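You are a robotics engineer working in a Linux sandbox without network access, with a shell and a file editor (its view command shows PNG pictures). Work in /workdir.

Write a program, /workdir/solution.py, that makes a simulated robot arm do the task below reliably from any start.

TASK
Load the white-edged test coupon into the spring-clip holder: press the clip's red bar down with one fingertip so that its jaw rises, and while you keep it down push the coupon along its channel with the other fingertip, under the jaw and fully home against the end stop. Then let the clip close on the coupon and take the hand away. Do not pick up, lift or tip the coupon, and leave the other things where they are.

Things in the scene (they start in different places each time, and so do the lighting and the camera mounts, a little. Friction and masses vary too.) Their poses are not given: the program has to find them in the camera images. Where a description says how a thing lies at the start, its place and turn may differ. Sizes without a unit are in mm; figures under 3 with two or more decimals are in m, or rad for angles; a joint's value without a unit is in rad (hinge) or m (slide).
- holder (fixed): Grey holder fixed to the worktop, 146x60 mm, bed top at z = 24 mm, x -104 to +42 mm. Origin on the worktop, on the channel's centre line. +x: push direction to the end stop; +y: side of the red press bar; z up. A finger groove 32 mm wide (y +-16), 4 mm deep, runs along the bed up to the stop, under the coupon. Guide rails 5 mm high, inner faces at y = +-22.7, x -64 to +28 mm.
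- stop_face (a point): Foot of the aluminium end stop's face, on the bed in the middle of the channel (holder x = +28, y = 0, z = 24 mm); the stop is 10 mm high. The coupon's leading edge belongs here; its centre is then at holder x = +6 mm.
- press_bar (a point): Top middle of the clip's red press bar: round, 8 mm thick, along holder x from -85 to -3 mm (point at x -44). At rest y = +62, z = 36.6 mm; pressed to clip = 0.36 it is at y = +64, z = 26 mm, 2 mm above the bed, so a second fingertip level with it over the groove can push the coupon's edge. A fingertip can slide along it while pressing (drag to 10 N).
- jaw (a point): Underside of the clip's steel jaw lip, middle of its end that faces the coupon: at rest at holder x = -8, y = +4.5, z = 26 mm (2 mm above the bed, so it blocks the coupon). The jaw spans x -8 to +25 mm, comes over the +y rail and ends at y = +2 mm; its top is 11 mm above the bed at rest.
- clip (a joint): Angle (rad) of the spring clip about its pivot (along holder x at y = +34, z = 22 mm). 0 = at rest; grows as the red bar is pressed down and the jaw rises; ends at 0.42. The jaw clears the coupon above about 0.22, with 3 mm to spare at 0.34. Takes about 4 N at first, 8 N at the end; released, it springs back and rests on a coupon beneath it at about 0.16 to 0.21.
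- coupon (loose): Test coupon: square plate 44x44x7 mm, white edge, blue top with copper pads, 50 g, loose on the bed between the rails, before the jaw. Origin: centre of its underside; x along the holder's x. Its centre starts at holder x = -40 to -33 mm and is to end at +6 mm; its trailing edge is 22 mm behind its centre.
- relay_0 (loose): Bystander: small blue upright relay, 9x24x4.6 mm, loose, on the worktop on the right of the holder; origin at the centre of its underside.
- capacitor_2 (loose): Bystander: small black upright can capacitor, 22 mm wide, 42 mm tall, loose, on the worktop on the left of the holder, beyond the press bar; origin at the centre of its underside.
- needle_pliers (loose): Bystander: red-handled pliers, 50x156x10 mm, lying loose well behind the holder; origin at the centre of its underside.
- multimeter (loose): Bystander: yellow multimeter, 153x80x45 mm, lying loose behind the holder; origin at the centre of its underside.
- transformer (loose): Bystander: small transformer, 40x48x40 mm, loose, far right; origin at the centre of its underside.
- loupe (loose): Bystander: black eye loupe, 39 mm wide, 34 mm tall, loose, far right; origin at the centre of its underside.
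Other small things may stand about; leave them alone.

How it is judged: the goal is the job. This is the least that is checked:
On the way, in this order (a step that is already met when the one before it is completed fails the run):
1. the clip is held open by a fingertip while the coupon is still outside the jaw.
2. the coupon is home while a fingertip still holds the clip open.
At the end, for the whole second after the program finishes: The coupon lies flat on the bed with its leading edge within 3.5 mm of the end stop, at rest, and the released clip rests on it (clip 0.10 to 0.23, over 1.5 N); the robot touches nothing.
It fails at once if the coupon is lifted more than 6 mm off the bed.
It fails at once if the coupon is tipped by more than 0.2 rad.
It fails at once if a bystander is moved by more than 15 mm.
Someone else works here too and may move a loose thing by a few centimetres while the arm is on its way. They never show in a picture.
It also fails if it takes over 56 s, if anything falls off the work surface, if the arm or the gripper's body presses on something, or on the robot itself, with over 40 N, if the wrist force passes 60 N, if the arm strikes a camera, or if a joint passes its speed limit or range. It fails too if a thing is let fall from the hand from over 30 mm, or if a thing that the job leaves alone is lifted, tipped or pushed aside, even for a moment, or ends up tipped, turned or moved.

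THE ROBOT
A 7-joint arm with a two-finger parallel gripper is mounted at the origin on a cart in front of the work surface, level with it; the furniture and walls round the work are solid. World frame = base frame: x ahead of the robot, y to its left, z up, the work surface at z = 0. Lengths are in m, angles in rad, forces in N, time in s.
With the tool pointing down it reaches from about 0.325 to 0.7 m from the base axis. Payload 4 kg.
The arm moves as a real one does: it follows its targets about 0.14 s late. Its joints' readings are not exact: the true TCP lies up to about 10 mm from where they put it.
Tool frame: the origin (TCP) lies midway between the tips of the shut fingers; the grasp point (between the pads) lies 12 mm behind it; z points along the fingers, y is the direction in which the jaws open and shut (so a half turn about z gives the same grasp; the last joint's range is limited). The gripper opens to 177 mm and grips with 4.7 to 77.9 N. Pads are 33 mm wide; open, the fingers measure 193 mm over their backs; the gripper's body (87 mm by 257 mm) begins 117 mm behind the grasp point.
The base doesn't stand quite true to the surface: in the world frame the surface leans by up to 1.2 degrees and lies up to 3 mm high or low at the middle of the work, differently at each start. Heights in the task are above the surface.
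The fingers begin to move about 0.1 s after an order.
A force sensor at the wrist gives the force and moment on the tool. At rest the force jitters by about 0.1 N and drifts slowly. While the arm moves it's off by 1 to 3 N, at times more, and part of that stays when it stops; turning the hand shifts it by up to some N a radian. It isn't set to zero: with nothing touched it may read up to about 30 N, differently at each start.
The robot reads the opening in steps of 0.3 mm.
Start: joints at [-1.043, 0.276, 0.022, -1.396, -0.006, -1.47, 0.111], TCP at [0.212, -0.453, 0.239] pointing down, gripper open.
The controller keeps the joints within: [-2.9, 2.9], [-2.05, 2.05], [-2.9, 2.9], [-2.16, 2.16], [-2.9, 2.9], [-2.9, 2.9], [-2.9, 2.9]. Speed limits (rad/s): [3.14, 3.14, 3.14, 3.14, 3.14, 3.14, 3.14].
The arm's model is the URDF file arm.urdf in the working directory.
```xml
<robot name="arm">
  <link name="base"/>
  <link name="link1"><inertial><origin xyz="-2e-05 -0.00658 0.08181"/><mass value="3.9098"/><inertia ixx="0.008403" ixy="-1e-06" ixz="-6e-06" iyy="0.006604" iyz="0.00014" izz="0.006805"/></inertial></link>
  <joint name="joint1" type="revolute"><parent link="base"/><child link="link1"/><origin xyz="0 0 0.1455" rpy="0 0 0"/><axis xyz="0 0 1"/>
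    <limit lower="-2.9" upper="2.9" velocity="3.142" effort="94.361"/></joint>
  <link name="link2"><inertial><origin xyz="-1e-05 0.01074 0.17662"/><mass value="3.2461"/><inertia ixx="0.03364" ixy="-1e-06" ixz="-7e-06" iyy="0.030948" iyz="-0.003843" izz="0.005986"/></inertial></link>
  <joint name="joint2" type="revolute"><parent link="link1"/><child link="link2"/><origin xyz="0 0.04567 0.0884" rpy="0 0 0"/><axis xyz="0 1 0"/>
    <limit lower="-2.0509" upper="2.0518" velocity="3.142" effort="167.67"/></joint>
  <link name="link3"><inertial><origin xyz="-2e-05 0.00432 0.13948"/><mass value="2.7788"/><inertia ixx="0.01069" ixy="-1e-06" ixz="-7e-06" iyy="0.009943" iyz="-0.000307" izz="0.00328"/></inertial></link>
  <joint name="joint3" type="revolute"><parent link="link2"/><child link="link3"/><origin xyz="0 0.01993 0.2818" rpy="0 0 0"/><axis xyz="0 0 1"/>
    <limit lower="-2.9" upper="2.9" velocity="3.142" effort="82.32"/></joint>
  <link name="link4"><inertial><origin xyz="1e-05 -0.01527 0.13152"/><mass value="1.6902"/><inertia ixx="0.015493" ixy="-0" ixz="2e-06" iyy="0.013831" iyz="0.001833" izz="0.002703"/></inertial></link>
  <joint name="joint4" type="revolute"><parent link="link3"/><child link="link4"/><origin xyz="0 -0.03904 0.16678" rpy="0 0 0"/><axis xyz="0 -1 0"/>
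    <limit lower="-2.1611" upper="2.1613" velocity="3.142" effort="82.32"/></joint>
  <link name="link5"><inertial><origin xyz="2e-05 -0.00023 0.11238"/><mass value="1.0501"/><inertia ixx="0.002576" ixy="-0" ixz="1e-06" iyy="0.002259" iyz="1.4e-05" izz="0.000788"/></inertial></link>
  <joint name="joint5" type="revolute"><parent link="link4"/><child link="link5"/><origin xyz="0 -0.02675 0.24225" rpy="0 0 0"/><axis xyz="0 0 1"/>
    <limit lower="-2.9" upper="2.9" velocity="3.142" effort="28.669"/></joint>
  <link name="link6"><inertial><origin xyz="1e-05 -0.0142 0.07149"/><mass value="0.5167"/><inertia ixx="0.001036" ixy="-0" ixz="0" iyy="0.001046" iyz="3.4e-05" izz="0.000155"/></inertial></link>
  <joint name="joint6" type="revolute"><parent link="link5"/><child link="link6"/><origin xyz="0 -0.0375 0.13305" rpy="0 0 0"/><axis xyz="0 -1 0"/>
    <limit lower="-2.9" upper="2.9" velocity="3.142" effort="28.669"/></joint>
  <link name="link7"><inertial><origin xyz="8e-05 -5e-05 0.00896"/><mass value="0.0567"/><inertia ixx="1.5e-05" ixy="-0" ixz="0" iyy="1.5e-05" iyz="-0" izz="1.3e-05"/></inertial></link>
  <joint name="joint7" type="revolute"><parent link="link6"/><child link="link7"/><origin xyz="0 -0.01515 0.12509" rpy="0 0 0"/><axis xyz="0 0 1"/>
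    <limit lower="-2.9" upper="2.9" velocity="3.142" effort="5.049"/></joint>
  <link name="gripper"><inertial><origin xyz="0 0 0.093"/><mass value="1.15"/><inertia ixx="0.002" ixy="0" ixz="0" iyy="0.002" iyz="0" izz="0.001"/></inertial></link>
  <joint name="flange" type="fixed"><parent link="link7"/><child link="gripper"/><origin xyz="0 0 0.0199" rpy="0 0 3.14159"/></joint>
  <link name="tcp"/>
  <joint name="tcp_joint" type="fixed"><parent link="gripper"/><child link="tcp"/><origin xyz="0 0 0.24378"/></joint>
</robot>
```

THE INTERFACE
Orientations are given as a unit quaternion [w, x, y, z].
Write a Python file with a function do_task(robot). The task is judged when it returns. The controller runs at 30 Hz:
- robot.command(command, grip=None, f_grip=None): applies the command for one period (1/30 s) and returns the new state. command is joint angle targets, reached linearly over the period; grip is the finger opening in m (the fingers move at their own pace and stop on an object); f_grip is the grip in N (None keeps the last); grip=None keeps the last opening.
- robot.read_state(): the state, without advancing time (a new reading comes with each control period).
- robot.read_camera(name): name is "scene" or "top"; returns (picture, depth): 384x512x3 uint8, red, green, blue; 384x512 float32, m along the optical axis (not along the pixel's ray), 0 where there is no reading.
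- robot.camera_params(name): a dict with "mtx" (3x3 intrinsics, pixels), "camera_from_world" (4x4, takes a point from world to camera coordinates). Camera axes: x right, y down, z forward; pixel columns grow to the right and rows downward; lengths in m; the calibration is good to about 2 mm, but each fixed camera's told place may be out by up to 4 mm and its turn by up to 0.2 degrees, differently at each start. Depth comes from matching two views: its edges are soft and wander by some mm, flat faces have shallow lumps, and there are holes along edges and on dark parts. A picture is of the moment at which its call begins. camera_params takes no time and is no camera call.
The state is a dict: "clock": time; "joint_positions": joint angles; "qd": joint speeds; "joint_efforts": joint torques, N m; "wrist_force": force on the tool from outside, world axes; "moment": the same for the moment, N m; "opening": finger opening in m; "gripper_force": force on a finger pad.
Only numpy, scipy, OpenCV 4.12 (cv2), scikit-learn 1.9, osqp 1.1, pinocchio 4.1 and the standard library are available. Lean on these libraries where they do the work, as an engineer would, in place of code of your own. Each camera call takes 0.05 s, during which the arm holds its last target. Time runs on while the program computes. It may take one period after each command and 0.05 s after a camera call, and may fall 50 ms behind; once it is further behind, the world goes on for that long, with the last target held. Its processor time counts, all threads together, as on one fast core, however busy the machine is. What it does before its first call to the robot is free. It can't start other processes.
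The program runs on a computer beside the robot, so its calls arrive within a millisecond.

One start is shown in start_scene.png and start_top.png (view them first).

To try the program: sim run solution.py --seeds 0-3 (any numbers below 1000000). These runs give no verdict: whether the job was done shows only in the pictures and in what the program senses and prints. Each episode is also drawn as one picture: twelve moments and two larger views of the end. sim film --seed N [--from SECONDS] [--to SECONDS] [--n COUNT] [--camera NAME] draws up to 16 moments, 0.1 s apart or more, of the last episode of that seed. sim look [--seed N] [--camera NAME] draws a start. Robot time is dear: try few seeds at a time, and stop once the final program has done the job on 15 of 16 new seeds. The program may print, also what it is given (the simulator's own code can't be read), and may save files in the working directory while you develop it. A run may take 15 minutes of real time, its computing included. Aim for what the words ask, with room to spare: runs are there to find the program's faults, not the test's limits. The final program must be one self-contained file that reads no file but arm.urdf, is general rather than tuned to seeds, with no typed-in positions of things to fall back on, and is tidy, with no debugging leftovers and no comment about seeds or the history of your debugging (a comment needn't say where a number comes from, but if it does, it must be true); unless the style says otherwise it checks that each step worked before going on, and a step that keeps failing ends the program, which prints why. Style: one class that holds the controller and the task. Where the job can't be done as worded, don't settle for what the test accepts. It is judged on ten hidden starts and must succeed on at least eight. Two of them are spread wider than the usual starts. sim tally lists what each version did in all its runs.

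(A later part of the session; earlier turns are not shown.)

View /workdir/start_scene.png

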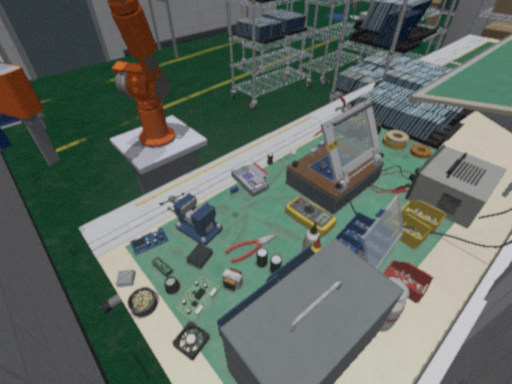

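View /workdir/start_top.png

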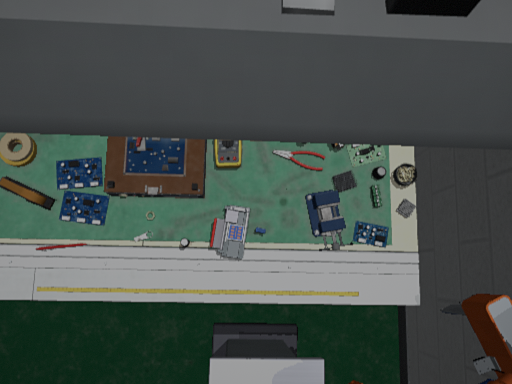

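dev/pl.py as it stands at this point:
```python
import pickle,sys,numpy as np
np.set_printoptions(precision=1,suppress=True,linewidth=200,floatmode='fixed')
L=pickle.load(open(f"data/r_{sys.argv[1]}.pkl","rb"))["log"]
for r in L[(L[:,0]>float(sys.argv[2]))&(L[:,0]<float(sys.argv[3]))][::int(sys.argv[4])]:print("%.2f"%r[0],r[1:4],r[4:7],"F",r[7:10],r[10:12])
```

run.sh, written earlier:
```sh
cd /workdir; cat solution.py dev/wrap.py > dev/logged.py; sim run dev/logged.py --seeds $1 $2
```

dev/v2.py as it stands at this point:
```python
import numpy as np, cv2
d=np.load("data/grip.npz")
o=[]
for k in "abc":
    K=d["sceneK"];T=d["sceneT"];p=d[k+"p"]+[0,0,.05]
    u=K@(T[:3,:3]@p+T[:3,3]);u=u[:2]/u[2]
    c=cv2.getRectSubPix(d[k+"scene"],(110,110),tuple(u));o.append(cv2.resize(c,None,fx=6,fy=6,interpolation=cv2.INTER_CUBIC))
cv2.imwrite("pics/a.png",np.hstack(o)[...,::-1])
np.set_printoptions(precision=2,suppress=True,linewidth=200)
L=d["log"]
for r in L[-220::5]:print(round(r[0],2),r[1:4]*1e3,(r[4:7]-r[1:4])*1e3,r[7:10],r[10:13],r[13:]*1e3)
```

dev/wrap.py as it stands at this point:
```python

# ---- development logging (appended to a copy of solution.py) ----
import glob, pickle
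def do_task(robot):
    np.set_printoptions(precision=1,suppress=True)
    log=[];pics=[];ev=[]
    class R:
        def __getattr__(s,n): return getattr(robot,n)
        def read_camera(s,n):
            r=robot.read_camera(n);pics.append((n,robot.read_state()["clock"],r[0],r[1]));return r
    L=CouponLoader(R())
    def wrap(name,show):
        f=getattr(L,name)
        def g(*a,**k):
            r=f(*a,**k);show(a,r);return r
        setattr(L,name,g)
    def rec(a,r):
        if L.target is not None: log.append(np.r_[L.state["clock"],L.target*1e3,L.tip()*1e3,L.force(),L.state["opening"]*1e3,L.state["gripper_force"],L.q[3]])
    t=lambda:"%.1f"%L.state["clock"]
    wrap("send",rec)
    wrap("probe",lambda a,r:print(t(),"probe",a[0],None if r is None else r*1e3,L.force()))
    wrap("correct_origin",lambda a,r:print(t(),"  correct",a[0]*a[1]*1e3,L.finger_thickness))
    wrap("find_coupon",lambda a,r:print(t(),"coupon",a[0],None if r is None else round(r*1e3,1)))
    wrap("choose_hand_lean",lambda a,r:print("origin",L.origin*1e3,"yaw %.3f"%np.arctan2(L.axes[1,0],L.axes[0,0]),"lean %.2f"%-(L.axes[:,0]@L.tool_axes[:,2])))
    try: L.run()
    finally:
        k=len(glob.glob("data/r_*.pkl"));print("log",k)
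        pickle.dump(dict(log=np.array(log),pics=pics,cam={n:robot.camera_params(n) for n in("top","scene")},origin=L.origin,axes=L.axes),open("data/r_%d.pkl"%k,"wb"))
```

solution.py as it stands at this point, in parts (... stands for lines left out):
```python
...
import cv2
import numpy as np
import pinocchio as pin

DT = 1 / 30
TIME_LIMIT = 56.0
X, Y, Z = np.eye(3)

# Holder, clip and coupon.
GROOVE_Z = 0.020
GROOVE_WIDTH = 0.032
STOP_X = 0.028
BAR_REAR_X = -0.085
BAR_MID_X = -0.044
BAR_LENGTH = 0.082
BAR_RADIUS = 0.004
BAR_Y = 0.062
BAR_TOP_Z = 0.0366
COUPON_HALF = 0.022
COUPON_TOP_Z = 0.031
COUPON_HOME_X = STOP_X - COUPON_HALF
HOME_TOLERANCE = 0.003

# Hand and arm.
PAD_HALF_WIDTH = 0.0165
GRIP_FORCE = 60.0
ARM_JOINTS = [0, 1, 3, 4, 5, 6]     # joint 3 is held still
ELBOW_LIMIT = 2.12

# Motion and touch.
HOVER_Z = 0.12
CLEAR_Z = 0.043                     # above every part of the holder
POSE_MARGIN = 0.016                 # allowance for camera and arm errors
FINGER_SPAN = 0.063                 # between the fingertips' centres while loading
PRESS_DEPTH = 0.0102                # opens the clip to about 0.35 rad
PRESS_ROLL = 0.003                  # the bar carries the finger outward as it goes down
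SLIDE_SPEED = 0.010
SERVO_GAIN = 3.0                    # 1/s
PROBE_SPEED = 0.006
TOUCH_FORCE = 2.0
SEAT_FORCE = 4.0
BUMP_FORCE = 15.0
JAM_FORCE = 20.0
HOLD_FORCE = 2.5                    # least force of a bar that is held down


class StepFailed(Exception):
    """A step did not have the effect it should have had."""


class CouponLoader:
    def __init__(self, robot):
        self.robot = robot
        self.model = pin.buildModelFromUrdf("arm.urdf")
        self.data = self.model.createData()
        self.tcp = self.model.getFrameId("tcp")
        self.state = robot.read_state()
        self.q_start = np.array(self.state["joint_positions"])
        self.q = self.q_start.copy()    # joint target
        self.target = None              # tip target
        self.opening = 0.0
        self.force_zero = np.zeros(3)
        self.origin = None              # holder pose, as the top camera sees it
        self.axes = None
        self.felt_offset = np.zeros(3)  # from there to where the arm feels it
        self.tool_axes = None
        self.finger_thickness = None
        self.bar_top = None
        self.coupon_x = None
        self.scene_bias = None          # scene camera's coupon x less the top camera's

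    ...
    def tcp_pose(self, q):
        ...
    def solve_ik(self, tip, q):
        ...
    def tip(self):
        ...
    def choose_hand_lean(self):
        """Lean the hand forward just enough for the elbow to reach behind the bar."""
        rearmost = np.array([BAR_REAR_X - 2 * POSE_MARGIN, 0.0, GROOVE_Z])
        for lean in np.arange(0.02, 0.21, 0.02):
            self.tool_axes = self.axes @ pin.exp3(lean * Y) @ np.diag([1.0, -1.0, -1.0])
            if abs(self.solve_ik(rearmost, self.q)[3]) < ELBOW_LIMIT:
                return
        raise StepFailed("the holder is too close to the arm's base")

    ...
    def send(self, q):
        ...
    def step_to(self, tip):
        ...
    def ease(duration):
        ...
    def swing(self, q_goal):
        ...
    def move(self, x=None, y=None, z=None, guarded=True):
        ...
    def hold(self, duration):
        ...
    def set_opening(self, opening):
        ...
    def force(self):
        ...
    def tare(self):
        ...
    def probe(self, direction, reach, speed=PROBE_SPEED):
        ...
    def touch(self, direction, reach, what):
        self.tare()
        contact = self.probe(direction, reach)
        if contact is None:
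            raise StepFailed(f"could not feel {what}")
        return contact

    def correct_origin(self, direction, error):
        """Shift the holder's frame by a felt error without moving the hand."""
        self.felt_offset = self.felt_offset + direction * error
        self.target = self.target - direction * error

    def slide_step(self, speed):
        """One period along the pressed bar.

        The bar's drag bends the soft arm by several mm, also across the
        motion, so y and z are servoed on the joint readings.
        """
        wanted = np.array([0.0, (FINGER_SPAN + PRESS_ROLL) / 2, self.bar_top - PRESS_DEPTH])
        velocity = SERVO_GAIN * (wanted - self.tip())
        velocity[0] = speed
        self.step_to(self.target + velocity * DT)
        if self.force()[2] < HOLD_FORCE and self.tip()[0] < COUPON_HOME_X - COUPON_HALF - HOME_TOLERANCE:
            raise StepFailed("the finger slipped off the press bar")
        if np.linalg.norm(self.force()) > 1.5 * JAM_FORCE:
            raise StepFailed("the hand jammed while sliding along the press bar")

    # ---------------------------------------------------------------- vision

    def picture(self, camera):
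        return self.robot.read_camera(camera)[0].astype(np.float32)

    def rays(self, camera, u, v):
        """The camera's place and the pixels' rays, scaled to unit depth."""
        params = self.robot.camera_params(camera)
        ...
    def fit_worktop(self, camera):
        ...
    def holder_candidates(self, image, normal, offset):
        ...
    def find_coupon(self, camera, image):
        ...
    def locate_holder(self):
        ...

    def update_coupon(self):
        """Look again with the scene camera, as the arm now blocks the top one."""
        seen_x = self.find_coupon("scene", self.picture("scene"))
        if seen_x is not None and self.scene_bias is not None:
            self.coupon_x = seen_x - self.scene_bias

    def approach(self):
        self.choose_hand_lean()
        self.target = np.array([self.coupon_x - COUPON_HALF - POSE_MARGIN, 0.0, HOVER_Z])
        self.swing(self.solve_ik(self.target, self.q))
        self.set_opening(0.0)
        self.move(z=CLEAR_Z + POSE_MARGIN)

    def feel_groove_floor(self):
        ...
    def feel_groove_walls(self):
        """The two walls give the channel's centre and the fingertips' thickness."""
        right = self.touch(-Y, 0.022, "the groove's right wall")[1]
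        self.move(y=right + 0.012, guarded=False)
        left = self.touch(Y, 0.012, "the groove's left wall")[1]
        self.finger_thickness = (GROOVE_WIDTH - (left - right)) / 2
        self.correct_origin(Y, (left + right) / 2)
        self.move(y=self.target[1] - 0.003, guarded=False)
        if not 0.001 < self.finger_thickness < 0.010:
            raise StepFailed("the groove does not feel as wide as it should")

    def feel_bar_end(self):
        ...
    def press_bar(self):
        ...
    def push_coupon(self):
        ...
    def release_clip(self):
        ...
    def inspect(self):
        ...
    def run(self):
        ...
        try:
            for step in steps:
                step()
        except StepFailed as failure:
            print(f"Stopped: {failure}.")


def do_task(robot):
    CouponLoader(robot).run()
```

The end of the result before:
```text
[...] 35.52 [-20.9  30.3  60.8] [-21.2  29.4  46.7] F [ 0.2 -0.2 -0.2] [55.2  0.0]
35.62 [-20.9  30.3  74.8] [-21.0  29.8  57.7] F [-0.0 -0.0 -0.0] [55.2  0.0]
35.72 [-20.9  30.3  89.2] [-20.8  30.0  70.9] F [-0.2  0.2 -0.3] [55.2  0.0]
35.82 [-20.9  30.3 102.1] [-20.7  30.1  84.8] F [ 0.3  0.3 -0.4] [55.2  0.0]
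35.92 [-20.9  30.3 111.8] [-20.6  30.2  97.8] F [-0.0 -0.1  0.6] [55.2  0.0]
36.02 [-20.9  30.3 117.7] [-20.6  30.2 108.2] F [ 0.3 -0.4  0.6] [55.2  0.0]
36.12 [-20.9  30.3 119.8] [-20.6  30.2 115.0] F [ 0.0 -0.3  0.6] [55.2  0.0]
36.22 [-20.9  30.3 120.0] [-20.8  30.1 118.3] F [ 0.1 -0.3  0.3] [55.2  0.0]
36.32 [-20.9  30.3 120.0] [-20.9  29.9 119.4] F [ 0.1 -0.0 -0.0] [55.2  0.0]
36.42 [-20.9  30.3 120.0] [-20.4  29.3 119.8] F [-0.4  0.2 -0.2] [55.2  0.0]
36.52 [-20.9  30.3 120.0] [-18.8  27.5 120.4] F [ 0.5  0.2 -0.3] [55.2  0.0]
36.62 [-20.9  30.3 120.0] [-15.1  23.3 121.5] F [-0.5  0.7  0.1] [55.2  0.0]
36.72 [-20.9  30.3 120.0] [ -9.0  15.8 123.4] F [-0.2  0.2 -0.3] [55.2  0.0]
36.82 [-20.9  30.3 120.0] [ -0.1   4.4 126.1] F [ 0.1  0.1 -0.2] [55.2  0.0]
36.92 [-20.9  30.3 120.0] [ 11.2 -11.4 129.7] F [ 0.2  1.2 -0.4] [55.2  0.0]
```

```bash
cd /workdir; cat > dev/sheet.py <<'E'
import pickle,sys,numpy as np,cv2
def crop(d,n,im,s=.0006):
    X,Y=np.meshgrid(np.arange(.07,-.125,-s),np.arange(.17,-.11,-s),indexing='ij')
    P=d["origin"]+np.dstack([X,Y,0*X+.031])@d["axes"].T;c=d["cam"][n];V=c["mtx"]@c["camera_from_world"][:3]
    u=P@V[:,:3].T+V[:,3];u=(u[...,:2]/u[...,2:]).astype('f4');return cv2.remap(im,u,None,cv2.INTER_CUBIC)
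if __name__=="__main__":
  if sys.argv[1]=="all":
    d=pickle.load(open(f"data/r_{sys.argv[2]}.pkl","rb"));o=[crop(d,n,im) for n,t,im,_ in d["pics"][3:]];w=4
  else:
    o=[];w=4
    for k in sys.argv[1:]:
        d=pickle.load(open(f"data/r_{k}.pkl","rb"));t=[p for p in d["pics"] if p[0]=="top"]
        o+=[cv2.putText(crop(d,"top",p[2]),k,(5,25),0,.8,(255,255,0),2) for p in(t[0],t[-1])]
  while len(o)%w:o.append(0*o[0])
  cv2.imwrite("pics/a.png",np.vstack([np.hstack(o[i:i+w]) for i in range(0,len(o),w)])[...,::-1])
E
python dev/sheet.py all 1
```

View /workdir/pics/a.png

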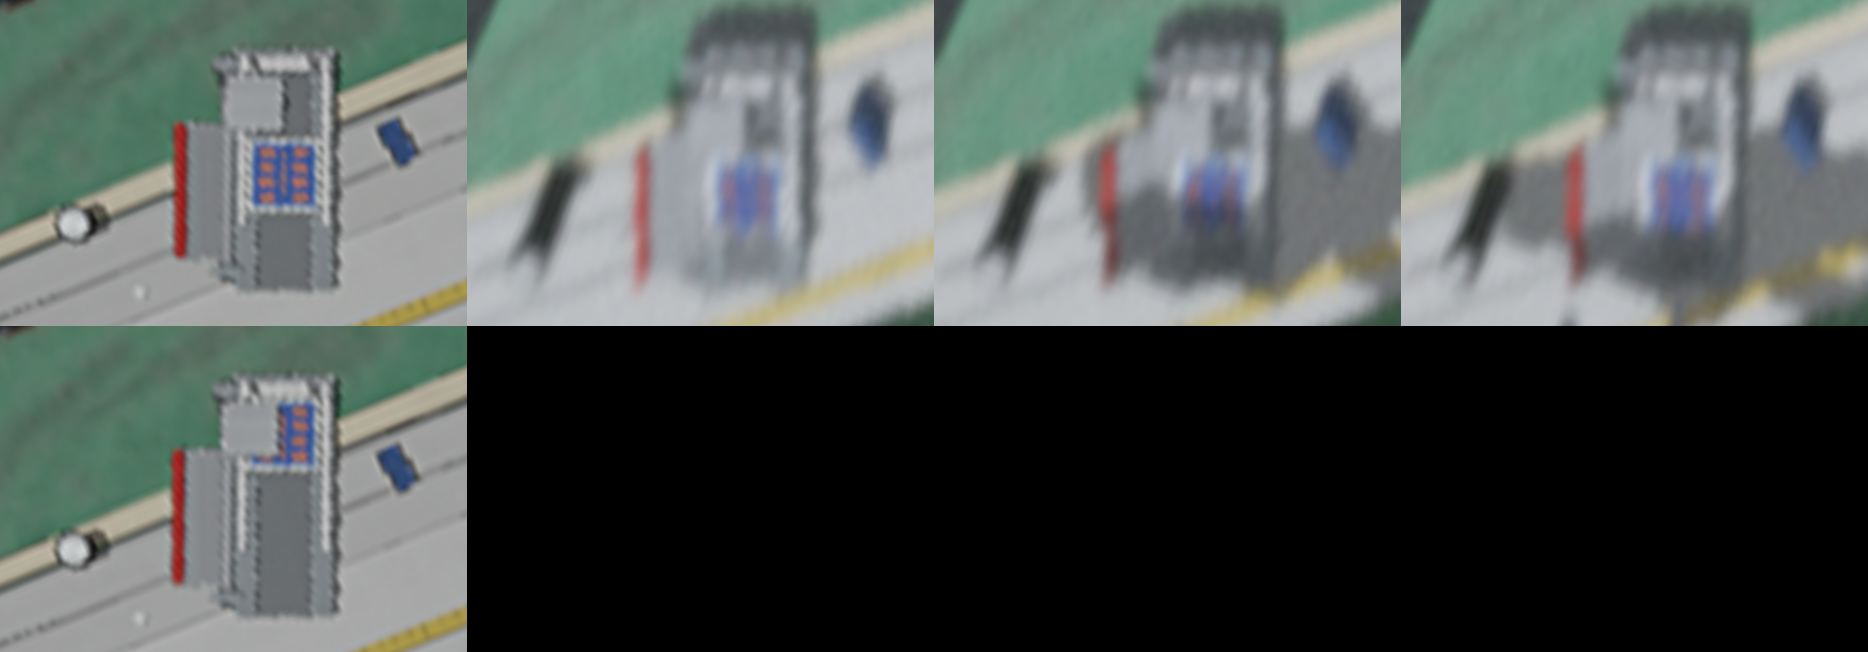

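```bash
cd /workdir; python - <<'E'
s=open("solution.py").read()
def rep(a,b):
    global s
    assert s.count(a)==1,a
    s=s.replace(a,b)
a=s.index("# Motion and touch.");b=s.index("class StepFailed")
s=s[:a]+'''# Motion.
HOVER_Z = 0.14
CLEAR_Z = 0.043                     # above every part of the holder
POSE_MARGIN = 0.016                 # allowance for camera and arm errors
RETRY_MARGIN = 0.007                # added to the allowances on a second try
FINGER_SPAN = 0.063                 # between the fingertips' centres while loading
PRESS_X = -0.068                    # behind the coupon, yet well on the bar
PRESS_DEPTH = 0.0102                # opens the clip to about 0.35 rad
PRESS_ROLL = 0.003                  # the bar carries the finger outward as it goes down
COUPON_REAR_LIMIT = -0.046          # further back, the hand cannot press from behind it
PROBE_SPEED = 0.009
SLIDE_SPEED = 0.014
SEAT_SPEED = 0.006
SERVO_GAIN = 3.0                    # 1/s

# Forces.
TOUCH_FORCE = 2.0
HOLD_FORCE = 2.5                    # least force of a bar that is held down
SEAT_FORCE = 4.0                    # on top of the bar's drag
BUMP_FORCE = 15.0
JAM_FORCE = 20.0


'''+s[b:]
rep('''GROOVE_Z = 0.020
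''','''GROOVE_Z = 0.020
BED_Z = 0.024
''')
rep('''HOME_TOLERANCE = 0.003
''','''HOME_TOLERANCE = 0.003
CLAMPED_BAR_DROP = (0.0025, 0.0075)  # bar below its rest height, clip on the coupon
''')
rep('''        self.force_zero = np.zeros(3)
''','''        self.force_zero = np.zeros(3)
        self.extra_margin = 0.0
''')
rep("[BAR_REAR_X - 2 * POSE_MARGIN, 0.0, GROOVE_Z]","[BAR_REAR_X - POSE_MARGIN - RETRY_MARGIN, 0.0, GROOVE_Z]")
a=s.index("        if self.force()[2] < HOLD_FORCE and self.tip()");b=s.index("\n    # ---------------------------------------------------------------- vision")
s=s[:a]+s[b:]
a=s.index("    def approach");b=s.index("def do_task")
s=s[:a]+'''    def behind_coupon(self):
        return self.coupon_x - COUPON_HALF - POSE_MARGIN - self.extra_margin

    def approach(self):
        self.choose_hand_lean()
        hover = np.array([self.behind_coupon(), 0.0, HOVER_Z])
        self.swing(self.solve_ik(hover, self.q))
        self.target = hover
        self.set_opening(0.0)
        self.move(z=CLEAR_Z + POSE_MARGIN)

    def bring_coupon_forward(self):
        """If the coupon has been moved back, slide it to where the bar is in reach."""
        self.update_coupon()
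        if self.coupon_x > COUPON_REAR_LIMIT:
            return
        self.move(x=self.coupon_x + 0.010, y=0.0)
        self.move(z=COUPON_TOP_Z + POSE_MARGIN)
        top = self.touch(-Z, 2 * POSE_MARGIN, "the top of the coupon")
        self.correct_origin(Z, top[2] - COUPON_TOP_Z)
        self.move(z=CLEAR_Z, guarded=False)
        self.move(x=self.behind_coupon())
        self.move(z=BED_Z + 0.0025)
        while self.coupon_x < COUPON_REAR_LIMIT + 0.004:
            if self.target[0] > COUPON_REAR_LIMIT - COUPON_HALF + 2 * POSE_MARGIN:
                raise StepFailed("the coupon does not come forward")
            self.move(x=self.target[0] + min(0.020, COUPON_REAR_LIMIT + 0.008 - self.coupon_x))
            self.hold(0.1)
            self.update_coupon()
        self.move(x=self.target[0] - 0.006)
        self.move(z=CLEAR_Z)

    def feel_groove_floor(self):
        """Touch down at two places across the groove; the lower is on its floor."""
        spread = 0.007 + self.extra_margin
        self.move(x=self.behind_coupon(), y=spread)
        self.move(z=BED_Z + POSE_MARGIN)
        left = self.touch(-Z, 2.5 * POSE_MARGIN, "the holder's bed")
        self.move(z=left[2] + 0.007, guarded=False)
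        self.move(y=-spread)
        floor = self.touch(-Z, 0.018, "the holder's bed")
        if floor[2] > left[2] + 0.002:
            self.move(z=floor[2] + 0.003, guarded=False)
            self.move(y=spread)
            floor = left
        self.correct_origin(Z, floor[2] - GROOVE_Z)

    def feel_groove(self):
        """The floor gives the height, the walls the centre and the fingertips' thickness."""
        self.feel_groove_floor()
        self.move(z=GROOVE_Z + 0.0015, guarded=False)
        right = self.touch(-Y, 0.022, "the groove's right wall")[1]
        self.move(y=right + 0.012, guarded=False)
        left = self.touch(Y, 0.012, "the groove's left wall")[1]
        self.move(y=left - 0.003, guarded=False)
        self.finger_thickness = (GROOVE_WIDTH - (left - right)) / 2
        if abs(self.finger_thickness - FINGER_THICKNESS) > 0.002:
            raise StepFailed("the groove does not feel as wide as it should")
        self.correct_origin(Y, (left + right) / 2)
        self.move(z=CLEAR_Z)

    def feel_bar_end(self):
        margin = POSE_MARGIN + self.extra_margin
        self.opening = FINGER_SPAN - FINGER_THICKNESS
        self.move(x=BAR_REAR_X - margin, y=BAR_Y - FINGER_SPAN / 2)
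        self.set_opening(self.opening)
        self.tare()
        if self.probe(-Z, CLEAR_Z - BAR_TOP_Z + 2 * BAR_RADIUS, 2 * PROBE_SPEED) is not None:
            raise StepFailed("the finger came down on the press bar, not behind it")
        end = self.touch(X, 2 * margin, "the end of the press bar")
        self.correct_origin(X, end[0] - BAR_REAR_X)
        self.move(x=BAR_REAR_X - 0.004, guarded=False)
        self.move(z=CLEAR_Z)

    def press_bar(self):
        self.update_coupon()
        x = min(PRESS_X, self.coupon_x - COUPON_HALF - 0.006)
        if x < BAR_REAR_X + 1.5 * BAR_RADIUS:
            raise StepFailed("the coupon lies too far back to press the bar from behind it")
        self.move(x=x, y=(FINGER_SPAN - PRESS_ROLL) / 2, z=BAR_TOP_Z + 0.004)
        self.bar_top = self.touch(-Z, 0.012, "the top of the press bar")[2]
        self.move(y=self.target[1] + PRESS_ROLL, z=self.bar_top - PRESS_DEPTH, guarded=False)
        self.hold(0.2)
        if self.hold(0.1)[2] < HOLD_FORCE or self.bar_top - self.tip()[2] < 0.75 * PRESS_DEPTH:
            raise StepFailed("the finger is not holding the bar down")

    def push_coupon(self):
        home = COUPON_HOME_X - COUPON_HALF
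        drags = []
        while self.tip()[0] < home - 0.005:
            self.slide_step(SLIDE_SPEED)
            drags.append(-self.force()[0])
            if drags[-1] > JAM_FORCE:
                raise StepFailed("the coupon is blocked in its channel")
            if self.force()[2] < HOLD_FORCE:
                raise StepFailed("the finger slipped off the press bar")
        seated_force = np.median(drags[-20:]) + SEAT_FORCE
        while -self.force()[0] < seated_force and self.tip()[0] < home + 0.005:
            self.slide_step(SEAT_SPEED)
        self.hold(0.4)
        if abs(self.tip()[0] - home) > HOME_TOLERANCE:
            raise StepFailed("did not feel the coupon reach the end stop")

    def release_bar(self):
        """Let the bar up gently; return how far below its rest height it stays."""
        # Draw back first, or the rising finger would lift the coupon's edge.
        back = self.tip()[0] - 0.002
        while self.tip()[0] > back and self.force()[0] < JAM_FORCE:
            self.slide_step(-1.5 * SLIDE_SPEED)
        self.move(*(self.tip() - 0.002 * X), guarded=False)
        rise = np.array([0.0, -PRESS_ROLL / PRESS_DEPTH, 1.0]) * PROBE_SPEED * DT
        while self.force()[2] > HOLD_FORCE and self.target[2] < CLEAR_Z:
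            self.step_to(self.target + rise)
        drop = self.bar_top - self.tip()[2]
        self.move(z=CLEAR_Z, guarded=False)
        return drop

    def load_coupon(self):
        self.press_bar()
        try:
            self.push_coupon()
        finally:
            drop = self.release_bar()
        if not CLAMPED_BAR_DROP[0] < drop < CLAMPED_BAR_DROP[1]:
            raise StepFailed("the clip did not come to rest on the coupon")

    def withdraw(self):
        if self.target is not None:
            self.move(z=HOVER_Z, guarded=False)
            self.target = None
            self.swing(self.q_start)
            self.hold(0.2)

    def inspect(self):
        self.withdraw()
        coupon_x = self.find_coupon("top", self.picture("top"))
        if coupon_x is None or abs(coupon_x - COUPON_HOME_X) > HOME_TOLERANCE:
            raise StepFailed("the top camera does not show the coupon at the end stop")

    def attempt(self, step, time_needed):
        """Do a step; if it fails, lift the hand and try once more while time allows."""
        for self.extra_margin in (0.0, RETRY_MARGIN):
            try:
                return step()
            except StepFailed as failure:
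                print(f"{step.__name__}: {failure}.")
                if self.target is not None:
                    self.move(z=max(CLEAR_Z, self.target[2] + POSE_MARGIN), guarded=False)
                if self.state["clock"] + time_needed > TIME_LIMIT:
                    raise StepFailed(f"{step.__name__} failed, with no time left to repeat it")
        raise StepFailed(f"{step.__name__} failed twice")

    def run(self):
        # Each step, with the seconds needed from its start to the end of the task.
        steps = ((self.locate_holder, 37), (self.approach, 36), (self.bring_coupon_forward, 40),
                 (self.feel_groove, 32), (self.feel_bar_end, 21), (self.load_coupon, 16),
                 (self.inspect, 1))
        try:
            for step, time_needed in steps:
                self.attempt(step, time_needed)
            print("The coupon is home and the clip rests on it.")
        except StepFailed as failure:
            print(f"Giving up: {failure}.")
            self.withdraw()


'''+s[b:]
rep("PAD_HALF_WIDTH = 0.0165\n","PAD_HALF_WIDTH = 0.0165\nFINGER_THICKNESS = 0.008\n")
rep("        self.finger_thickness = None\n","")
rep('''        self.finger_thickness = (GROOVE_WIDTH - (left - right)) / 2
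        if abs(self.finger_thickness - FINGER_THICKNESS) > 0.002:
''','''        if abs(left - right + 2 * FINGER_THICKNESS - GROOVE_WIDTH) > 0.004:
''')
rep("The floor gives the height, the walls the centre and the fingertips' thickness.","The groove's floor gives the holder's height, its walls the centre line.")
open("solution.py","w").write(s)
w=open("dev/wrap.py").read()
w=w.replace(",L.finger_thickness))","))").replace('''    try: L.run()''','''    wrap("push_coupon",lambda a,r:print(t(),"seated",L.tip()*1e3,L.force()))
    wrap("release_bar",lambda a,r:print(t(),"drop %.1f"%(r*1e3)))
    try: L.run()''')
w=w.replace('''print(t(),"probe",a[0],None if r is None else r*1e3,L.force())''','''print(t(),None if r is None else r*1e3,end=" ")''').replace('''print(t(),"  correct",a[0]*a[1]*1e3)''','''print("=> %.1f"%(a[1]*1e3))''')
open("dev/wrap.py","w").write(w)
E
sh dev/run.sh 1-4
```

```text
seed 1: ran (36.63 s)
  peaks (forces smoothed over 0.04 s; joint_speed as a share of its limit): {'wrist_N': 17.26, 'joint_speed': 0.31}
  printed:
    0.0 coupon top -37.7
    0.0 coupon scene -39.0
    origin [485.9 134.6  -2.2] yaw 0.358 lean 0.02
    4.0 coupon scene -38.8
    6.6 [-75.5   7.   31.7] 9.6 [-75.5  -7.1  26.1] => 6.1
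    11.9 [-75.3 -20.   21.8] 13.7 [-75.6  -3.5  21.5] => -11.8
    16.7 None 19.4 [-83.5  30.5  29. ] => 1.5
    20.3 coupon scene -38.7
    22.1 [-67.4  30.1  36. ] 28.4 seated [-16.7  33.   25.6] [-12.6   1.6  11.6]
    31.2 drop 5.3
    35.3 coupon top 6.5
    The coupon is home and the clip rests on it.
    log 3
seed 2: ran (46.03 s)
  peaks (forces smoothed over 0.04 s; joint_speed as a share of its limit): {'wrist_N': 17.57, 'joint_speed': 0.33}
  printed:
    0.0 coupon top -35.3
    0.0 coupon scene -41.2
    origin [532.  137.5  -0.6] yaw -0.328 lean 0.02
    4.1 coupon scene -42.2
    7.2 [-74.2   6.9  27.6] 10.0 [-74.1  -7.2  23.7] => 3.7
    11.1 [-74.2  -7.2  20. ] 12.4 [-74.8   0.6  21.3] feel_groove: the groove does not feel as wide as it should.
    16.6 [-81.2  14.   25.8] 19.8 [-81.1 -14.2  20. ] => 0.0
    21.0 [-81.1 -15.9  22. ] 22.9 [-81.3   0.6  21.4] => -7.6
    25.8 None 28.6 [-81.7  30.3  29.2] => 3.3
    29.6 coupon scene -42.2
    31.4 [-67.6  30.5  35.8] 37.5 seated [-16.9  33.   25.3] [-13.5   2.5  10.5]
    40.6 drop 5.2
    44.7 coupon top 6.9
    The coupon is home and the clip rests on it.
    log 5
seed 3: ran (35.77 s)
  peaks (forces smoothed over 0.04 s; joint_speed as a share of its limit): {'wrist_N': 17.13, 'joint_speed': 0.3}
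  printed:
    0.0 coupon top -38.3
    0.0 coupon scene -39.1
    origin [609.2  50.3  -2.8] yaw 0.068 lean 0.02
    3.8 coupon scene -40.0
    6.9 [-77.2   6.9  27.4] 9.7 [-77.3  -6.7  23.4] => 3.4
    11.2 [-77.8 -11.9  21.3] 12.9 [-77.1   4.5  21.7] => -3.7
    15.9 None 18.7 [-82.2  30.5  29. ] => 2.8
    19.7 coupon scene -41.6
    21.4 [-68.1  30.   36.3] 27.7 seated [-17.1  33.   25.8] [-13.6   2.4  11. ]
    30.6 drop 5.7
    34.4 coupon top 6.5
    The coupon is home and the clip rests on it.
    log 2
seed 4: ran (37.0 s)
  peaks (forces smoothed over 0.04 s; joint_speed as a share of its limit): {'wrist_N': 17.9, 'joint_speed': 0.31}
  printed:
    0.0 coupon top -35.7
    0.0 coupon scene -41.8
    origin [496.2  78.2   2.1] yaw -0.339 lean 0.02
    4.0 coupon scene -42.4
    7.1 [-74.3   7.   28. ] 9.9 [-74.3  -7.   24.1] => 4.1
    11.5 [-74.3 -13.2  21.6] 13.3 [-74.3   3.2  21.5] => -5.0
    16.3 None 19.8 [-75.5  30.2  29.2] => 9.5
    20.7 coupon scene -41.9
    22.6 [-67.7  30.8  36. ] 28.6 seated [-16.6  32.9  25.6] [-14.3   1.3  10.2]
    31.6 drop 5.1
    35.6 coupon top 6.1
    The coupon is home and the clip rests on it.
    log 4
seed 1 drawn, picture: /workdir/pics/film_16_1.png
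seed 2 drawn, picture: /workdir/pics/film_16_2.png
seed 3 drawn, picture: /workdir/pics/film_16_3.png
seed 4 drawn, picture: /workdir/pics/film_16_4.png
4 run
```

```bash
cd /workdir; python dev/pl.py 5 9.8 11.4 2; echo; python dev/pl.py 5 19.6 23 3; echo; python dev/pl.py 3 27 32 3; python dev/sheet.py 2 3 4 5
```

View /workdir/pics/a.png

```text
9.83 [-74.2  -7.0  23.2] [-74.1  -7.2  24.4] F [-0.0 -0.1  0.1] [0.5 0.0]
9.90 [-74.2  -7.0  22.6] [-74.1  -7.2  23.8] F [-0.2 -0.1  0.5] [0.5 0.4]
9.97 [-74.2  -7.0  23.7] [-74.1  -7.2  23.7] F [-0.5  0.0  5.0] [0.5 2.4]
10.03 [-74.2  -7.0  20.1] [-74.1  -7.2  20.0] F [-0.6  0.1  5.6] [0.5 2.7]
10.10 [-74.2  -7.0  20.5] [-74.1  -7.2  20.0] F [-0.6  0.1  4.8] [0.5 2.5]
10.17 [-74.2  -7.0  21.0] [-74.1  -7.2  20.0] F [-0.5  0.1  4.9] [0.5 2.4]
10.23 [-74.2  -7.0  21.4] [-74.1  -7.2  20.0] F [-0.5 -0.0  4.9] [0.5 2.5]
10.30 [-74.2  -7.0  21.5] [-74.1  -7.2  20.0] F [-0.4  0.1  5.0] [0.5 2.6]
10.37 [-74.2  -7.0  21.5] [-74.1  -7.2  20.0] F [-0.4  0.1  5.0] [0.5 2.5]
10.43 [-74.2  -7.0  21.5] [-74.1  -7.2  20.0] F [-0.3  0.2  5.1] [0.5 2.5]
10.50 [-74.2  -7.0  21.5] [-74.1  -7.2  20.0] F [-0.4  0.2  4.9] [0.5 2.5]
10.57 [-74.2  -7.0  21.5] [-74.1  -7.2  20.0] F [-0.3  0.2  4.8] [0.5 2.5]
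10.63 [-74.2  -7.0  21.5] [-74.1  -7.2  20.0] F [-0.5  0.0  4.6] [0.5 2.5]
10.70 [-74.2  -7.3  21.5] [-74.1  -7.2  20.0] F [0.2 0.2 0.0] [0.5 2.5]
10.77 [-74.2  -7.9  21.5] [-74.1  -7.2  20.0] F [ 0.1 -0.1  0.1] [0.5 2.5]
10.83 [-74.2  -8.5  21.5] [-74.1  -7.2  20.0] F [-0.2  0.1  0.2] [0.5 2.5]
10.90 [-74.2  -9.1  21.5] [-74.1  -7.2  20.0] F [-0.6  0.8  0.6] [0.5 2.7]
10.97 [-74.2  -9.7  21.5] [-74.1  -7.2  19.9] F [-1.1  1.2  1.6] [0.5 3.2]
11.03 [-74.2 -10.3  21.5] [-74.1  -7.2  19.9] F [-0.6  1.9  1.0] [0.5 2.9]
11.10 [-74.2  -7.2  21.5] [-74.2  -7.3  20.0] F [ 0.1  3.1 -0.6] [0.5 2.1]
11.17 [-74.2  -7.0  21.5] [-74.2  -7.3  20.0] F [ 0.1  3.1 -0.5] [0.5 2.2]
11.23 [-74.2  -6.0  21.5] [-74.2  -7.3  20.0] F [ 1.0  2.4 -0.6] [0.5 2.1]
11.30 [-74.2  -3.9  21.5] [-74.3  -7.2  20.0] F [ 2.7  0.4 -2.8] [0.5 0.9]
11.37 [-74.2  -1.2  21.5] [-75.5  -7.7  20.2] F [ 0.3 -0.9 -5.3] [0.5 0.0]

19.63 [-81.2 -14.0  19.6] [-81.1 -14.2  20.8] F [ 0.1 -0.2  0.1] [0.5 0.0]
19.73 [-81.2 -14.0  18.7] [-81.1 -14.2  20.0] F [-0.4 -0.1  3.5] [0.5 1.8]
19.83 [-81.2 -14.0  20.1] [-81.1 -14.2  20.0] F [-0.5  0.1  5.0] [0.5 2.6]
19.93 [-81.2 -14.0  20.8] [-81.1 -14.2  20.0] F [-0.2  0.0  4.5] [0.5 2.3]
20.03 [-81.2 -14.0  21.4] [-81.1 -14.2  20.0] F [-0.3  0.1  4.6] [0.5 2.2]
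20.13 [-81.2 -14.0  21.5] [-81.1 -14.2  20.0] F [-0.3  0.3  4.4] [0.5 2.3]
20.23 [-81.2 -14.0  21.5] [-81.1 -14.2  20.0] F [0.4 0.9 3.9] [0.5 2.0]
20.33 [-81.2 -14.0  21.5] [-81.2 -14.2  20.0] F [1.3 1.2 2.9] [0.5 1.6]
20.43 [-81.2 -14.0  21.5] [-81.7 -14.7  20.1] F [0.5 0.5 0.9] [0.5 0.4]
20.53 [-81.2 -14.6  21.5] [-82.3 -15.1  20.2] F [-1.1 -0.8 -2.0] [0.5 0.0]
20.63 [-81.2 -15.5  21.5] [-82.1 -14.8  20.7] F [-1.2 -0.7 -1.6] [0.5 0.0]
20.73 [-81.2 -16.4  21.5] [-81.7 -14.9  21.3] F [-1.2 -0.9 -2.0] [0.5 0.0]
20.83 [-81.2 -17.3  21.5] [-81.1 -15.3  21.9] F [-0.9 -0.7 -1.7] [0.5 0.0]
20.93 [-81.2 -18.2  21.5] [-81.1 -15.8  22.0] F [-0.6  1.3 -2.4] [0.5 1.0]
21.03 [-81.2 -15.9  21.5] [-81.1 -15.9  22.0] F [-0.8  3.0 -2.7] [0.5 1.9]
21.13 [-81.2 -15.3  21.5] [-81.1 -15.9  22.0] F [-0.9  2.6 -2.1] [0.5 1.7]
21.23 [-81.2 -12.6  21.5] [-81.2 -15.8  22.0] F [ 0.1  0.5 -1.6] [0.5 0.5]
21.33 [-81.2  -8.5  21.5] [-83.0 -15.2  21.9] F [-1.4 -1.0 -1.4] [0.5 0.0]
21.43 [-81.2  -5.1  21.5] [-82.7 -11.2  21.9] F [-0.9 -1.2 -1.7] [0.5 0.0]
21.53 [-81.2  -3.9  21.5] [-81.0  -6.1  21.8] F [-0.9 -0.6 -1.3] [0.5 0.0]
21.63 [-81.2  -3.9  21.5] [-81.3  -4.4  21.6] F [-1.2 -0.9 -1.8] [0.5 0.0]
21.73 [-81.2  -3.9  21.5] [-81.4  -3.8  21.5] F [-1.1 -0.8 -1.6] [0.5 0.0]
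21.83 [-81.2  -3.9  21.5] [-81.5  -3.6  21.5] F [-0.8 -1.0 -1.8] [0.5 0.0]
21.93 [-81.2  -3.9  21.5] [-81.5  -3.6  21.4] F [ 0.0 -0.1  0.0] [0.5 0.0]
22.03 [-81.2  -3.0  21.5] [-81.4  -3.5  21.5] F [0.0 0.0 0.1] [0.5 0.0]
22.13 [-81.2  -2.1  21.5] [-81.3  -3.0  21.5] F [-0.0 -0.1  0.3] [0.5 0.0]
22.23 [-81.2  -1.2  21.5] [-81.3  -2.2  21.5] F [-0.0  0.0  0.1] [0.5 0.0]
22.33 [-81.2  -0.3  21.5] [-81.3  -1.3  21.5] F [0.0 0.1 0.1] [0.5 0.0]
22.43 [-81.2   0.6  21.5] [-81.3  -0.5  21.5] F [-0.1 -0.2  0.1] [0.5 0.0]
22.53 [-81.2   1.5  21.5] [-81.2   0.4  21.5] F [-0.0 -0.2 -0.1] [0.5 0.0]
22.63 [-81.2   2.4  21.5] [-81.3   0.6  21.5] F [ 0.2 -0.7  0.1] [0.5 0.3]
22.73 [-81.2   3.3  21.5] [-81.4   0.5  21.5] F [ 0.0 -0.4  0.2] [0.5 0.2]
22.83 [-81.2   4.2  21.5] [-81.3   0.6  21.4] F [-1.1 -1.3  1.0] [0.5 0.7]
22.93 [-81.2   0.6  21.5] [-81.2   0.6  21.4] F [-0.9 -2.7  1.7] [0.5 1.3]

27.02 [-11.5  32.6  28.4] [-21.6  32.9  25.8] F [-7.7  0.2  7.6] [54.9  3.7]
27.12 [-10.4  32.6  28.4] [-20.1  32.9  25.9] F [-7.7  0.1  7.7] [54.9  3.7]
27.22 [-9.8 32.7 28.4] [-19.0  33.0  25.9] F [-7.4 -0.0  7.4] [54.9  3.7]
27.32 [-9.2 32.6 28.4] [-18.4  33.0  25.8] F [-8.1  0.5  7.6] [54.9  3.7]
27.42 [-8.6 32.6 28.4] [-17.6  33.0  25.8] F [-7.6  0.6  7.5] [54.9  3.7]
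27.52 [-8.0 32.6 28.4] [-17.3  33.0  25.8] F [-8.1  0.7  7.9] [54.9  4.1]
27.62 [-7.4 32.6 28.4] [-16.9  33.0  25.7] F [-8.7  0.8  8.2] [54.9  4.2]
27.72 [-6.8 32.6 28.5] [-16.8  33.0  25.7] F [-9.7  1.2  9.1] [54.9  4.8]
27.82 [-6.2 32.6 28.5] [-16.8  33.0  25.7] F [-10.7   1.3  10.0] [54.9  5.0]
27.92 [-5.6 32.6 28.6] [-16.8  33.0  25.6] F [-11.7   1.5  10.6] [54.9  5.7]
28.02 [-5.4 32.6 28.6] [-16.7  33.0  25.6] F [-12.4   1.7  11.4] [54.9  5.9]
28.12 [-5.4 32.6 28.6] [-16.7  33.0  25.6] F [-12.4   1.6  11.5] [54.9  6.4]
28.22 [-5.4 32.6 28.6] [-16.7  33.0  25.6] F [-12.6   1.8  11.5] [54.9  6.4]
28.32 [-5.4 32.6 28.6] [-16.7  33.0  25.6] F [-12.6   1.5  11.6] [54.9  6.4]
28.42 [-6.8 32.6 28.6] [-16.7  33.0  25.6] F [-12.6   1.6  11.5] [54.9  6.4]
28.52 [-8.9 32.6 28.7] [-16.7  33.0  25.6] F [-12.7   1.4  11.6] [54.9  6.4]
28.62 [-11.0  32.6  28.8] [-16.8  33.0  25.7] F [-8.2  1.4  9.6] [54.9  5.2]
28.72 [-13.1  32.6  28.8] [-16.9  33.0  25.8] F [-5.6  1.1  7.5] [54.9  4.4]
28.82 [-15.2  32.6  28.8] [-17.0  33.0  26.2] F [-3.0  0.8  7.2] [54.9  3.8]
28.92 [-17.3  32.6  28.6] [-17.1  32.9  26.8] F [-0.7  0.3  7.1] [54.9  3.5]
29.02 [-19.4  32.6  28.3] [-17.1  32.9  27.0] F [0.1 0.4 7.2] [54.9  3.5]
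29.12 [-21.5  32.7  28.0] [-17.4  32.8  27.1] F [2.1 1.2 7.1] [54.9  3.7]
29.22 [-23.6  32.8  27.6] [-17.6  32.7  27.4] F [4.4 1.3 7.1] [54.9  3.6]
29.32 [-25.7  32.9  27.1] [-17.9  32.7  27.6] F [6.5 0.9 7.2] [54.9  3.6]
29.42 [-27.1  32.9  26.7] [-19.8  32.6  27.3] F [7.3 2.1 6.3] [54.9  3.7]
29.52 [-26.2  32.9  26.8] [-19.9  32.6  27.4] F [7.7 1.9 7.3] [54.9  3.7]
29.62 [-24.1  32.8  27.1] [-20.0  32.6  27.4] F [7.8 1.9 7.3] [54.9  3.7]
29.72 [-21.9  32.7  27.4] [-19.9  32.6  27.5] F [4.6 1.8 7.3] [54.9  3.6]
29.82 [-21.0  32.6  27.5] [-19.8  32.6  27.6] F [2.8 1.6 7.0] [54.9  3.6]
29.92 [-21.0  32.5  28.1] [-19.8  32.6  27.5] F [2.1 1.4 7.2] [54.9  3.6]
30.02 [-21.0  32.2  29.0] [-19.7  32.6  27.9] F [1.8 1.2 6.8] [54.9  3.5]
30.12 [-21.0  31.9  29.9] [-19.7  32.5  28.3] F [1.9 0.7 6.7] [54.9  3.3]
30.22 [-21.0  31.7  30.8] [-19.7  32.4  28.6] F [2.3 1.0 6.6] [54.9  3.3]
30.32 [-21.0  31.4  31.7] [-19.7  32.3  29.0] F [2.5 1.5 6.7] [54.9  3.3]
30.42 [-21.0  31.1  32.6] [-19.7  32.1  29.4] F [2.9 1.9 6.5] [54.9  3.4]
30.52 [-21.0  30.9  33.5] [-19.7  32.0  30.0] F [2.8 1.9 6.3] [54.9  3.3]
30.62 [-21.0  30.6  34.4] [-20.0  31.7  30.5] F [3.3 1.6 3.5] [54.9  1.6]
30.72 [-21.0  30.4  35.0] [-22.9  31.0  30.9] F [0.1 0.4 0.4] [54.9  0.2]
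30.82 [-21.0  30.4  36.0] [-23.6  30.6  31.9] F [-0.2 -0.3 -0.0] [54.9  0.0]
30.92 [-21.0  30.4  38.5] [-22.6  30.5  34.1] F [ 0.3 -0.4 -0.2] [54.9  0.0]
31.02 [-21.0  30.4  41.3] [-21.9  30.5  36.9] F [-0.1 -0.2 -0.3] [54.9  0.0]
31.12 [-21.0  30.4  42.8] [-21.4  30.5  39.9] F [ 0.2  0.1 -0.1] [54.9  0.0]
31.22 [-21.0  30.4  43.0] [-21.1  30.5  41.9] F [0.0 0.2 0.4] [54.9  0.0]
31.32 [-21.0  30.4  44.2] [-21.1  30.5  42.7] F [0.1 0.1 0.1] [54.9  0.0]
31.42 [-21.0  30.4  48.6] [-21.2  30.5  44.1] F [ 0.1 -0.1  0.1] [54.9  0.0]
31.52 [-21.0  30.4  57.0] [-21.2  30.4  47.9] F [ 0.0  0.3 -0.3] [54.9  0.0]
31.62 [-21.0  30.4  69.1] [-21.2  30.4  55.3] F [ 0.2  0.2 -0.9] [54.9  0.0]
31.72 [-21.0  30.4  83.7] [-21.0  30.4  66.3] F [-0.5 -0.0 -0.0] [54.9  0.0]
31.82 [-21.0  30.4  99.3] [-20.9  30.3  79.9] F [-0.4  0.2  0.3] [54.9  0.0]
31.92 [-21.0  30.4 113.9] [-20.7  30.3  94.8] F [ 0.3 -0.1  0.0] [54.9  0.0]
```

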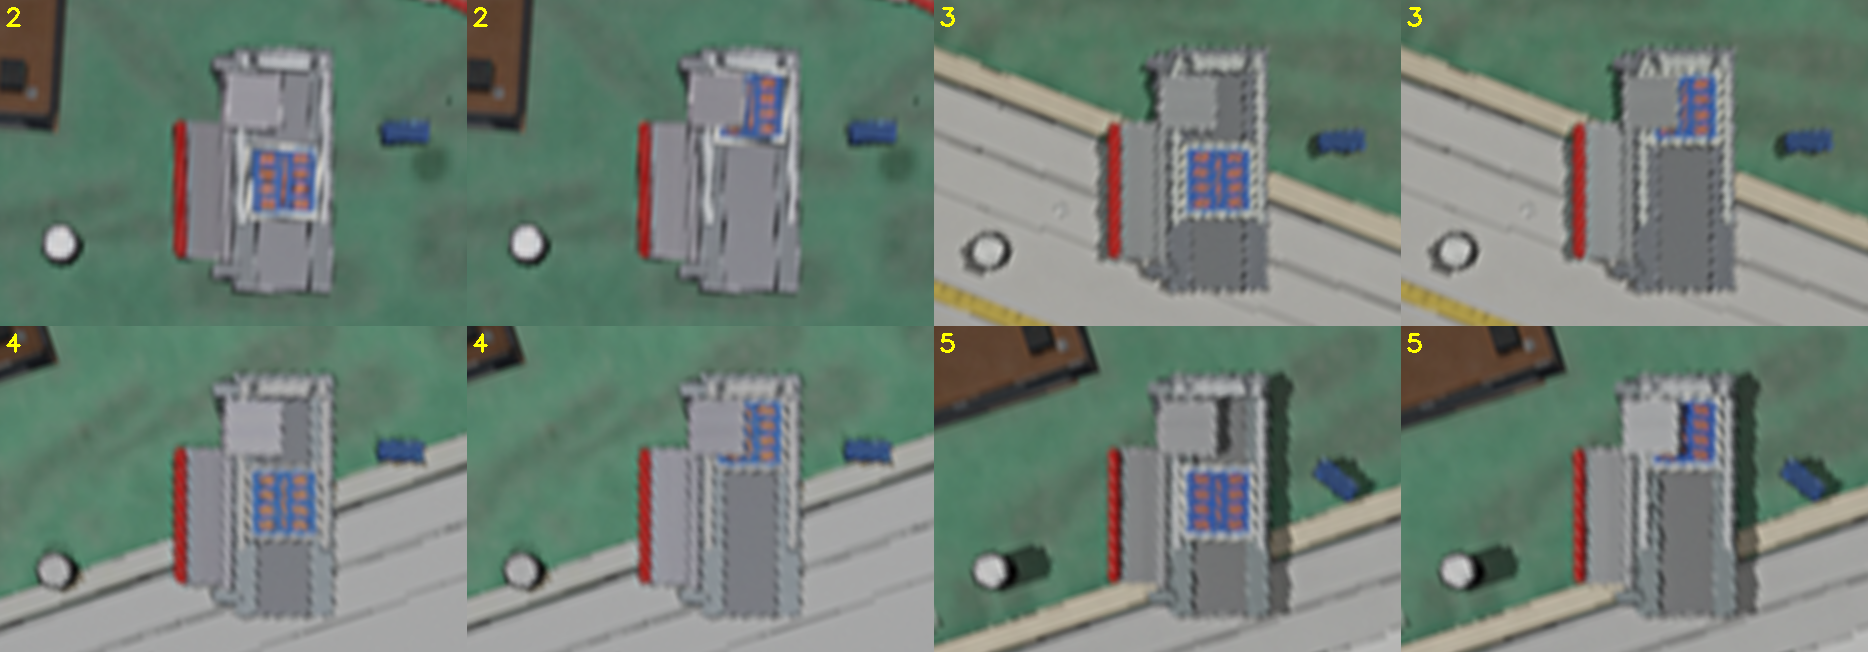

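```bash
cd /workdir; python - <<'E'
s=open("solution.py").read()
def rep(a,b):
    global s
    assert s.count(a)==1,a
    s=s.replace(a,b)
rep('''    def correct_origin(self''','''    def lift_off(self, surface_z, height):
        """Rise just clear of a surface; joint friction can swallow so small a move."""
        while self.tip()[2] < surface_z + 0.0005:
            if self.target[2] > surface_z + 0.015:
                raise StepFailed("the fingertips do not come off the holder")
            self.step_to(self.target + PROBE_SPEED * DT * Z)
        self.move(z=surface_z + height, guarded=False)

    def correct_origin(self''')
rep("        self.move(z=GROOVE_Z + 0.0015, guarded=False)\n","        self.lift_off(GROOVE_Z, 0.0015)\n")
rep("            self.move(z=floor[2] + 0.003, guarded=False)\n","            self.lift_off(floor[2], 0.003)\n")
rep("        self.move(z=left[2] + 0.007, guarded=False)\n        self.move(y=-spread)","        self.move(z=left[2] + 0.007, guarded=False)\n        self.move(y=-spread)")
rep('''        self.feel_groove_floor()
        self.lift_off(GROOVE_Z, 0.0015)
''','''        self.feel_groove_floor()
        self.lift_off(GROOVE_Z, 0.0015)
''')
open("solution.py","w").write(s)
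E
cat > dev/reach.py <<'E'
import sys,numpy as np;sys.path.insert(0,".")
from solution import *
class Rb:
    def read_state(s):return dict(joint_positions=np.array([-1.043, 0.276, 0.022, -1.396, -0.006, -1.47, 0.111]))
for x in(.40,.43,.46,.55,.68):
  r=[]
  for y in(-.05,.0,.1,.22):
    for yaw in(-.7,0,.7):
        L=CouponLoader(Rb());L.origin=np.array([x,y,0]);L.axes=pin.exp3(yaw*Z)
        try:
            L.choose_hand_lean();qs=[L.solve_ik(np.array(p),L.q) for p in([-.078,0,.14],[-.115,.03,.028],[-.095,-.025,.015],[0,.03,.14])]
            r.append("%.2f/%.2f/%.1f"%(-(L.axes[:,0]@L.tool_axes[:,2]),max(abs(q[3]) for q in qs),max(abs(q[6]) for q in qs)))
        except StepFailed as e:r.append("FAIL")
  print(x,*r)
E
python dev/reach.py
python - <<'E'
w=open("/workdir/dev/wrap.py").read()
drag=w.replace("    try: L.run()",'''    ap=L.approach
    def approach():
        ap()
        L.move(x=L.coupon_x+.008);z=L.touch(-Z,.04,"top")[2];L.move(z=z-.0005,guarded=False);L.move(x=L.target[0]-.032,guarded=False);L.hold(.3);L.move(z=.059,guarded=False);L.move(x=-.075)
    L.approach=approach
    try: L.run()''')
open("/workdir/dev/wrap_drag.py","w").write(drag)
lean=w.replace("    try: L.run()",'''    ch=L.choose_hand_lean
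    def c2():
        ch();L.tool_axes=L.axes@pin.exp3(.14*Y)@np.diag([1.,-1,-1]);L.felt_offset=np.array([0,.012,0.])
    L.choose_hand_lean=c2
    try: L.run()''')
open("/workdir/dev/wrap_lean.py","w").write(lean)
E
cat solution.py dev/wrap_drag.py > dev/t_drag.py; cat solution.py dev/wrap_lean.py > dev/t_lean.py; sim run dev/t_drag.py --seeds 5-5; sim run dev/t_lean.py --seeds 2-2
```

```text
0.4 FAIL FAIL FAIL 0.20/2.15/0.9 FAIL FAIL 0.10/2.16/1.2 FAIL FAIL 0.02/2.04/1.6 0.06/2.13/0.8 0.12/2.13/0.1
0.43 0.12/2.13/0.8 0.18/2.12/0.1 0.10/2.18/0.8 0.10/2.15/1.0 0.18/2.12/0.2 0.16/2.17/0.6 0.02/2.14/1.3 0.14/2.10/0.4 0.14/2.16/0.4 0.02/1.98/1.5 0.02/2.11/0.8 0.04/2.14/0.2
0.46 0.04/2.13/0.9 0.10/2.12/0.1 0.02/2.14/0.9 0.02/2.14/1.1 0.10/2.12/0.2 0.02/2.17/0.8 0.02/2.07/1.3 0.06/2.11/0.5 0.04/2.16/0.5 0.02/1.91/1.5 0.02/2.04/0.8 0.02/2.09/0.2
0.55 0.02/1.90/0.9 0.02/1.97/0.1 0.02/1.91/0.8 0.02/1.90/1.0 0.02/1.97/0.2 0.02/1.94/0.7 0.02/1.84/1.2 0.02/1.92/0.4 0.02/1.94/0.5 0.02/1.68/1.4 0.02/1.81/0.6 0.02/1.86/0.3
0.68 0.02/1.50/0.9 0.02/1.58/0.1 0.02/1.52/0.8 0.02/1.49/1.0 0.02/1.58/0.2 0.02/1.54/0.7 0.02/1.43/1.1 0.02/1.53/0.3 0.02/1.55/0.6 0.02/1.28/1.3 0.02/1.41/0.5 0.02/1.47/0.4
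seed 5: ran (51.85 s)
  peaks (forces smoothed over 0.04 s; joint_speed as a share of its limit): {'wrist_N': 17.07, 'joint_speed': 0.32}
  printed:
    0.0 coupon top -39.2
    0.0 coupon scene -41.1
    origin [557.7 113.6  -3. ] yaw -0.174 lean 0.02
    7.8 [-31.   -0.3  36.8] 10.4 coupon scene -70.0
    13.3 [-58.   -0.3  36.8] => 5.8
    16.0 coupon scene -70.7
    16.8 coupon scene -51.9
    17.5 coupon scene -38.7
    21.9 [-74.8   7.   24. ] 24.6 [-74.7  -7.1  20. ] => 0.0
    26.9 [-75.3 -14.6  20.2] 28.8 [-74.9   1.7  21.5] => -6.4
    31.7 None 34.8 [-79.7  30.3  29.1] => 5.3
    35.8 coupon scene -39.3
    37.6 [-67.4  30.3  36.1] 43.7 seated [-16.7  32.8  25.6] [-14.    1.3  10.6]
    46.5 drop 5.0
    50.5 coupon top 6.4
    The coupon is home and the clip rests on it.
    log 6
seed 5 drawn, picture: /workdir/pics/film_17_5.png
1 run
seed 2: ran (48.67 s)
  peaks (forces smoothed over 0.04 s; joint_speed as a share of its limit): {'wrist_N': 16.99, 'joint_speed': 0.32}
  printed:
    0.0 coupon top -35.3
    0.0 coupon scene -41.2
    origin [532.  137.5  -0.6] yaw -0.328 lean 0.02
    4.0 coupon scene -42.3
    7.1 [-74.3   6.9  27.7] 9.6 [-74.2  -7.1  27.1] => 7.1
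    13.2 None feel_groove: could not feel the groove's right wall.
    17.7 [-81.3  13.9  21.6] 20.8 [-81.3 -14.1  16.2] => -3.8
    23.9 [-81.4 -28.3  21.5] 25.8 [-81.3 -11.7  21.5] => -20.0
    28.8 None 31.5 [-82.3  30.2  29.2] => 2.7
    32.5 coupon scene -42.4
    34.4 [-67.3  30.2  35.1] 40.5 seated [-17.   33.3  24.8] [-12.9   1.3  10.6]
    43.3 drop 6.0
    47.3 coupon top 6.9
    The coupon is home and the clip rests on it.
    log 7
seed 2 drawn, picture: /workdir/pics/film_18_2.png
1 run
```

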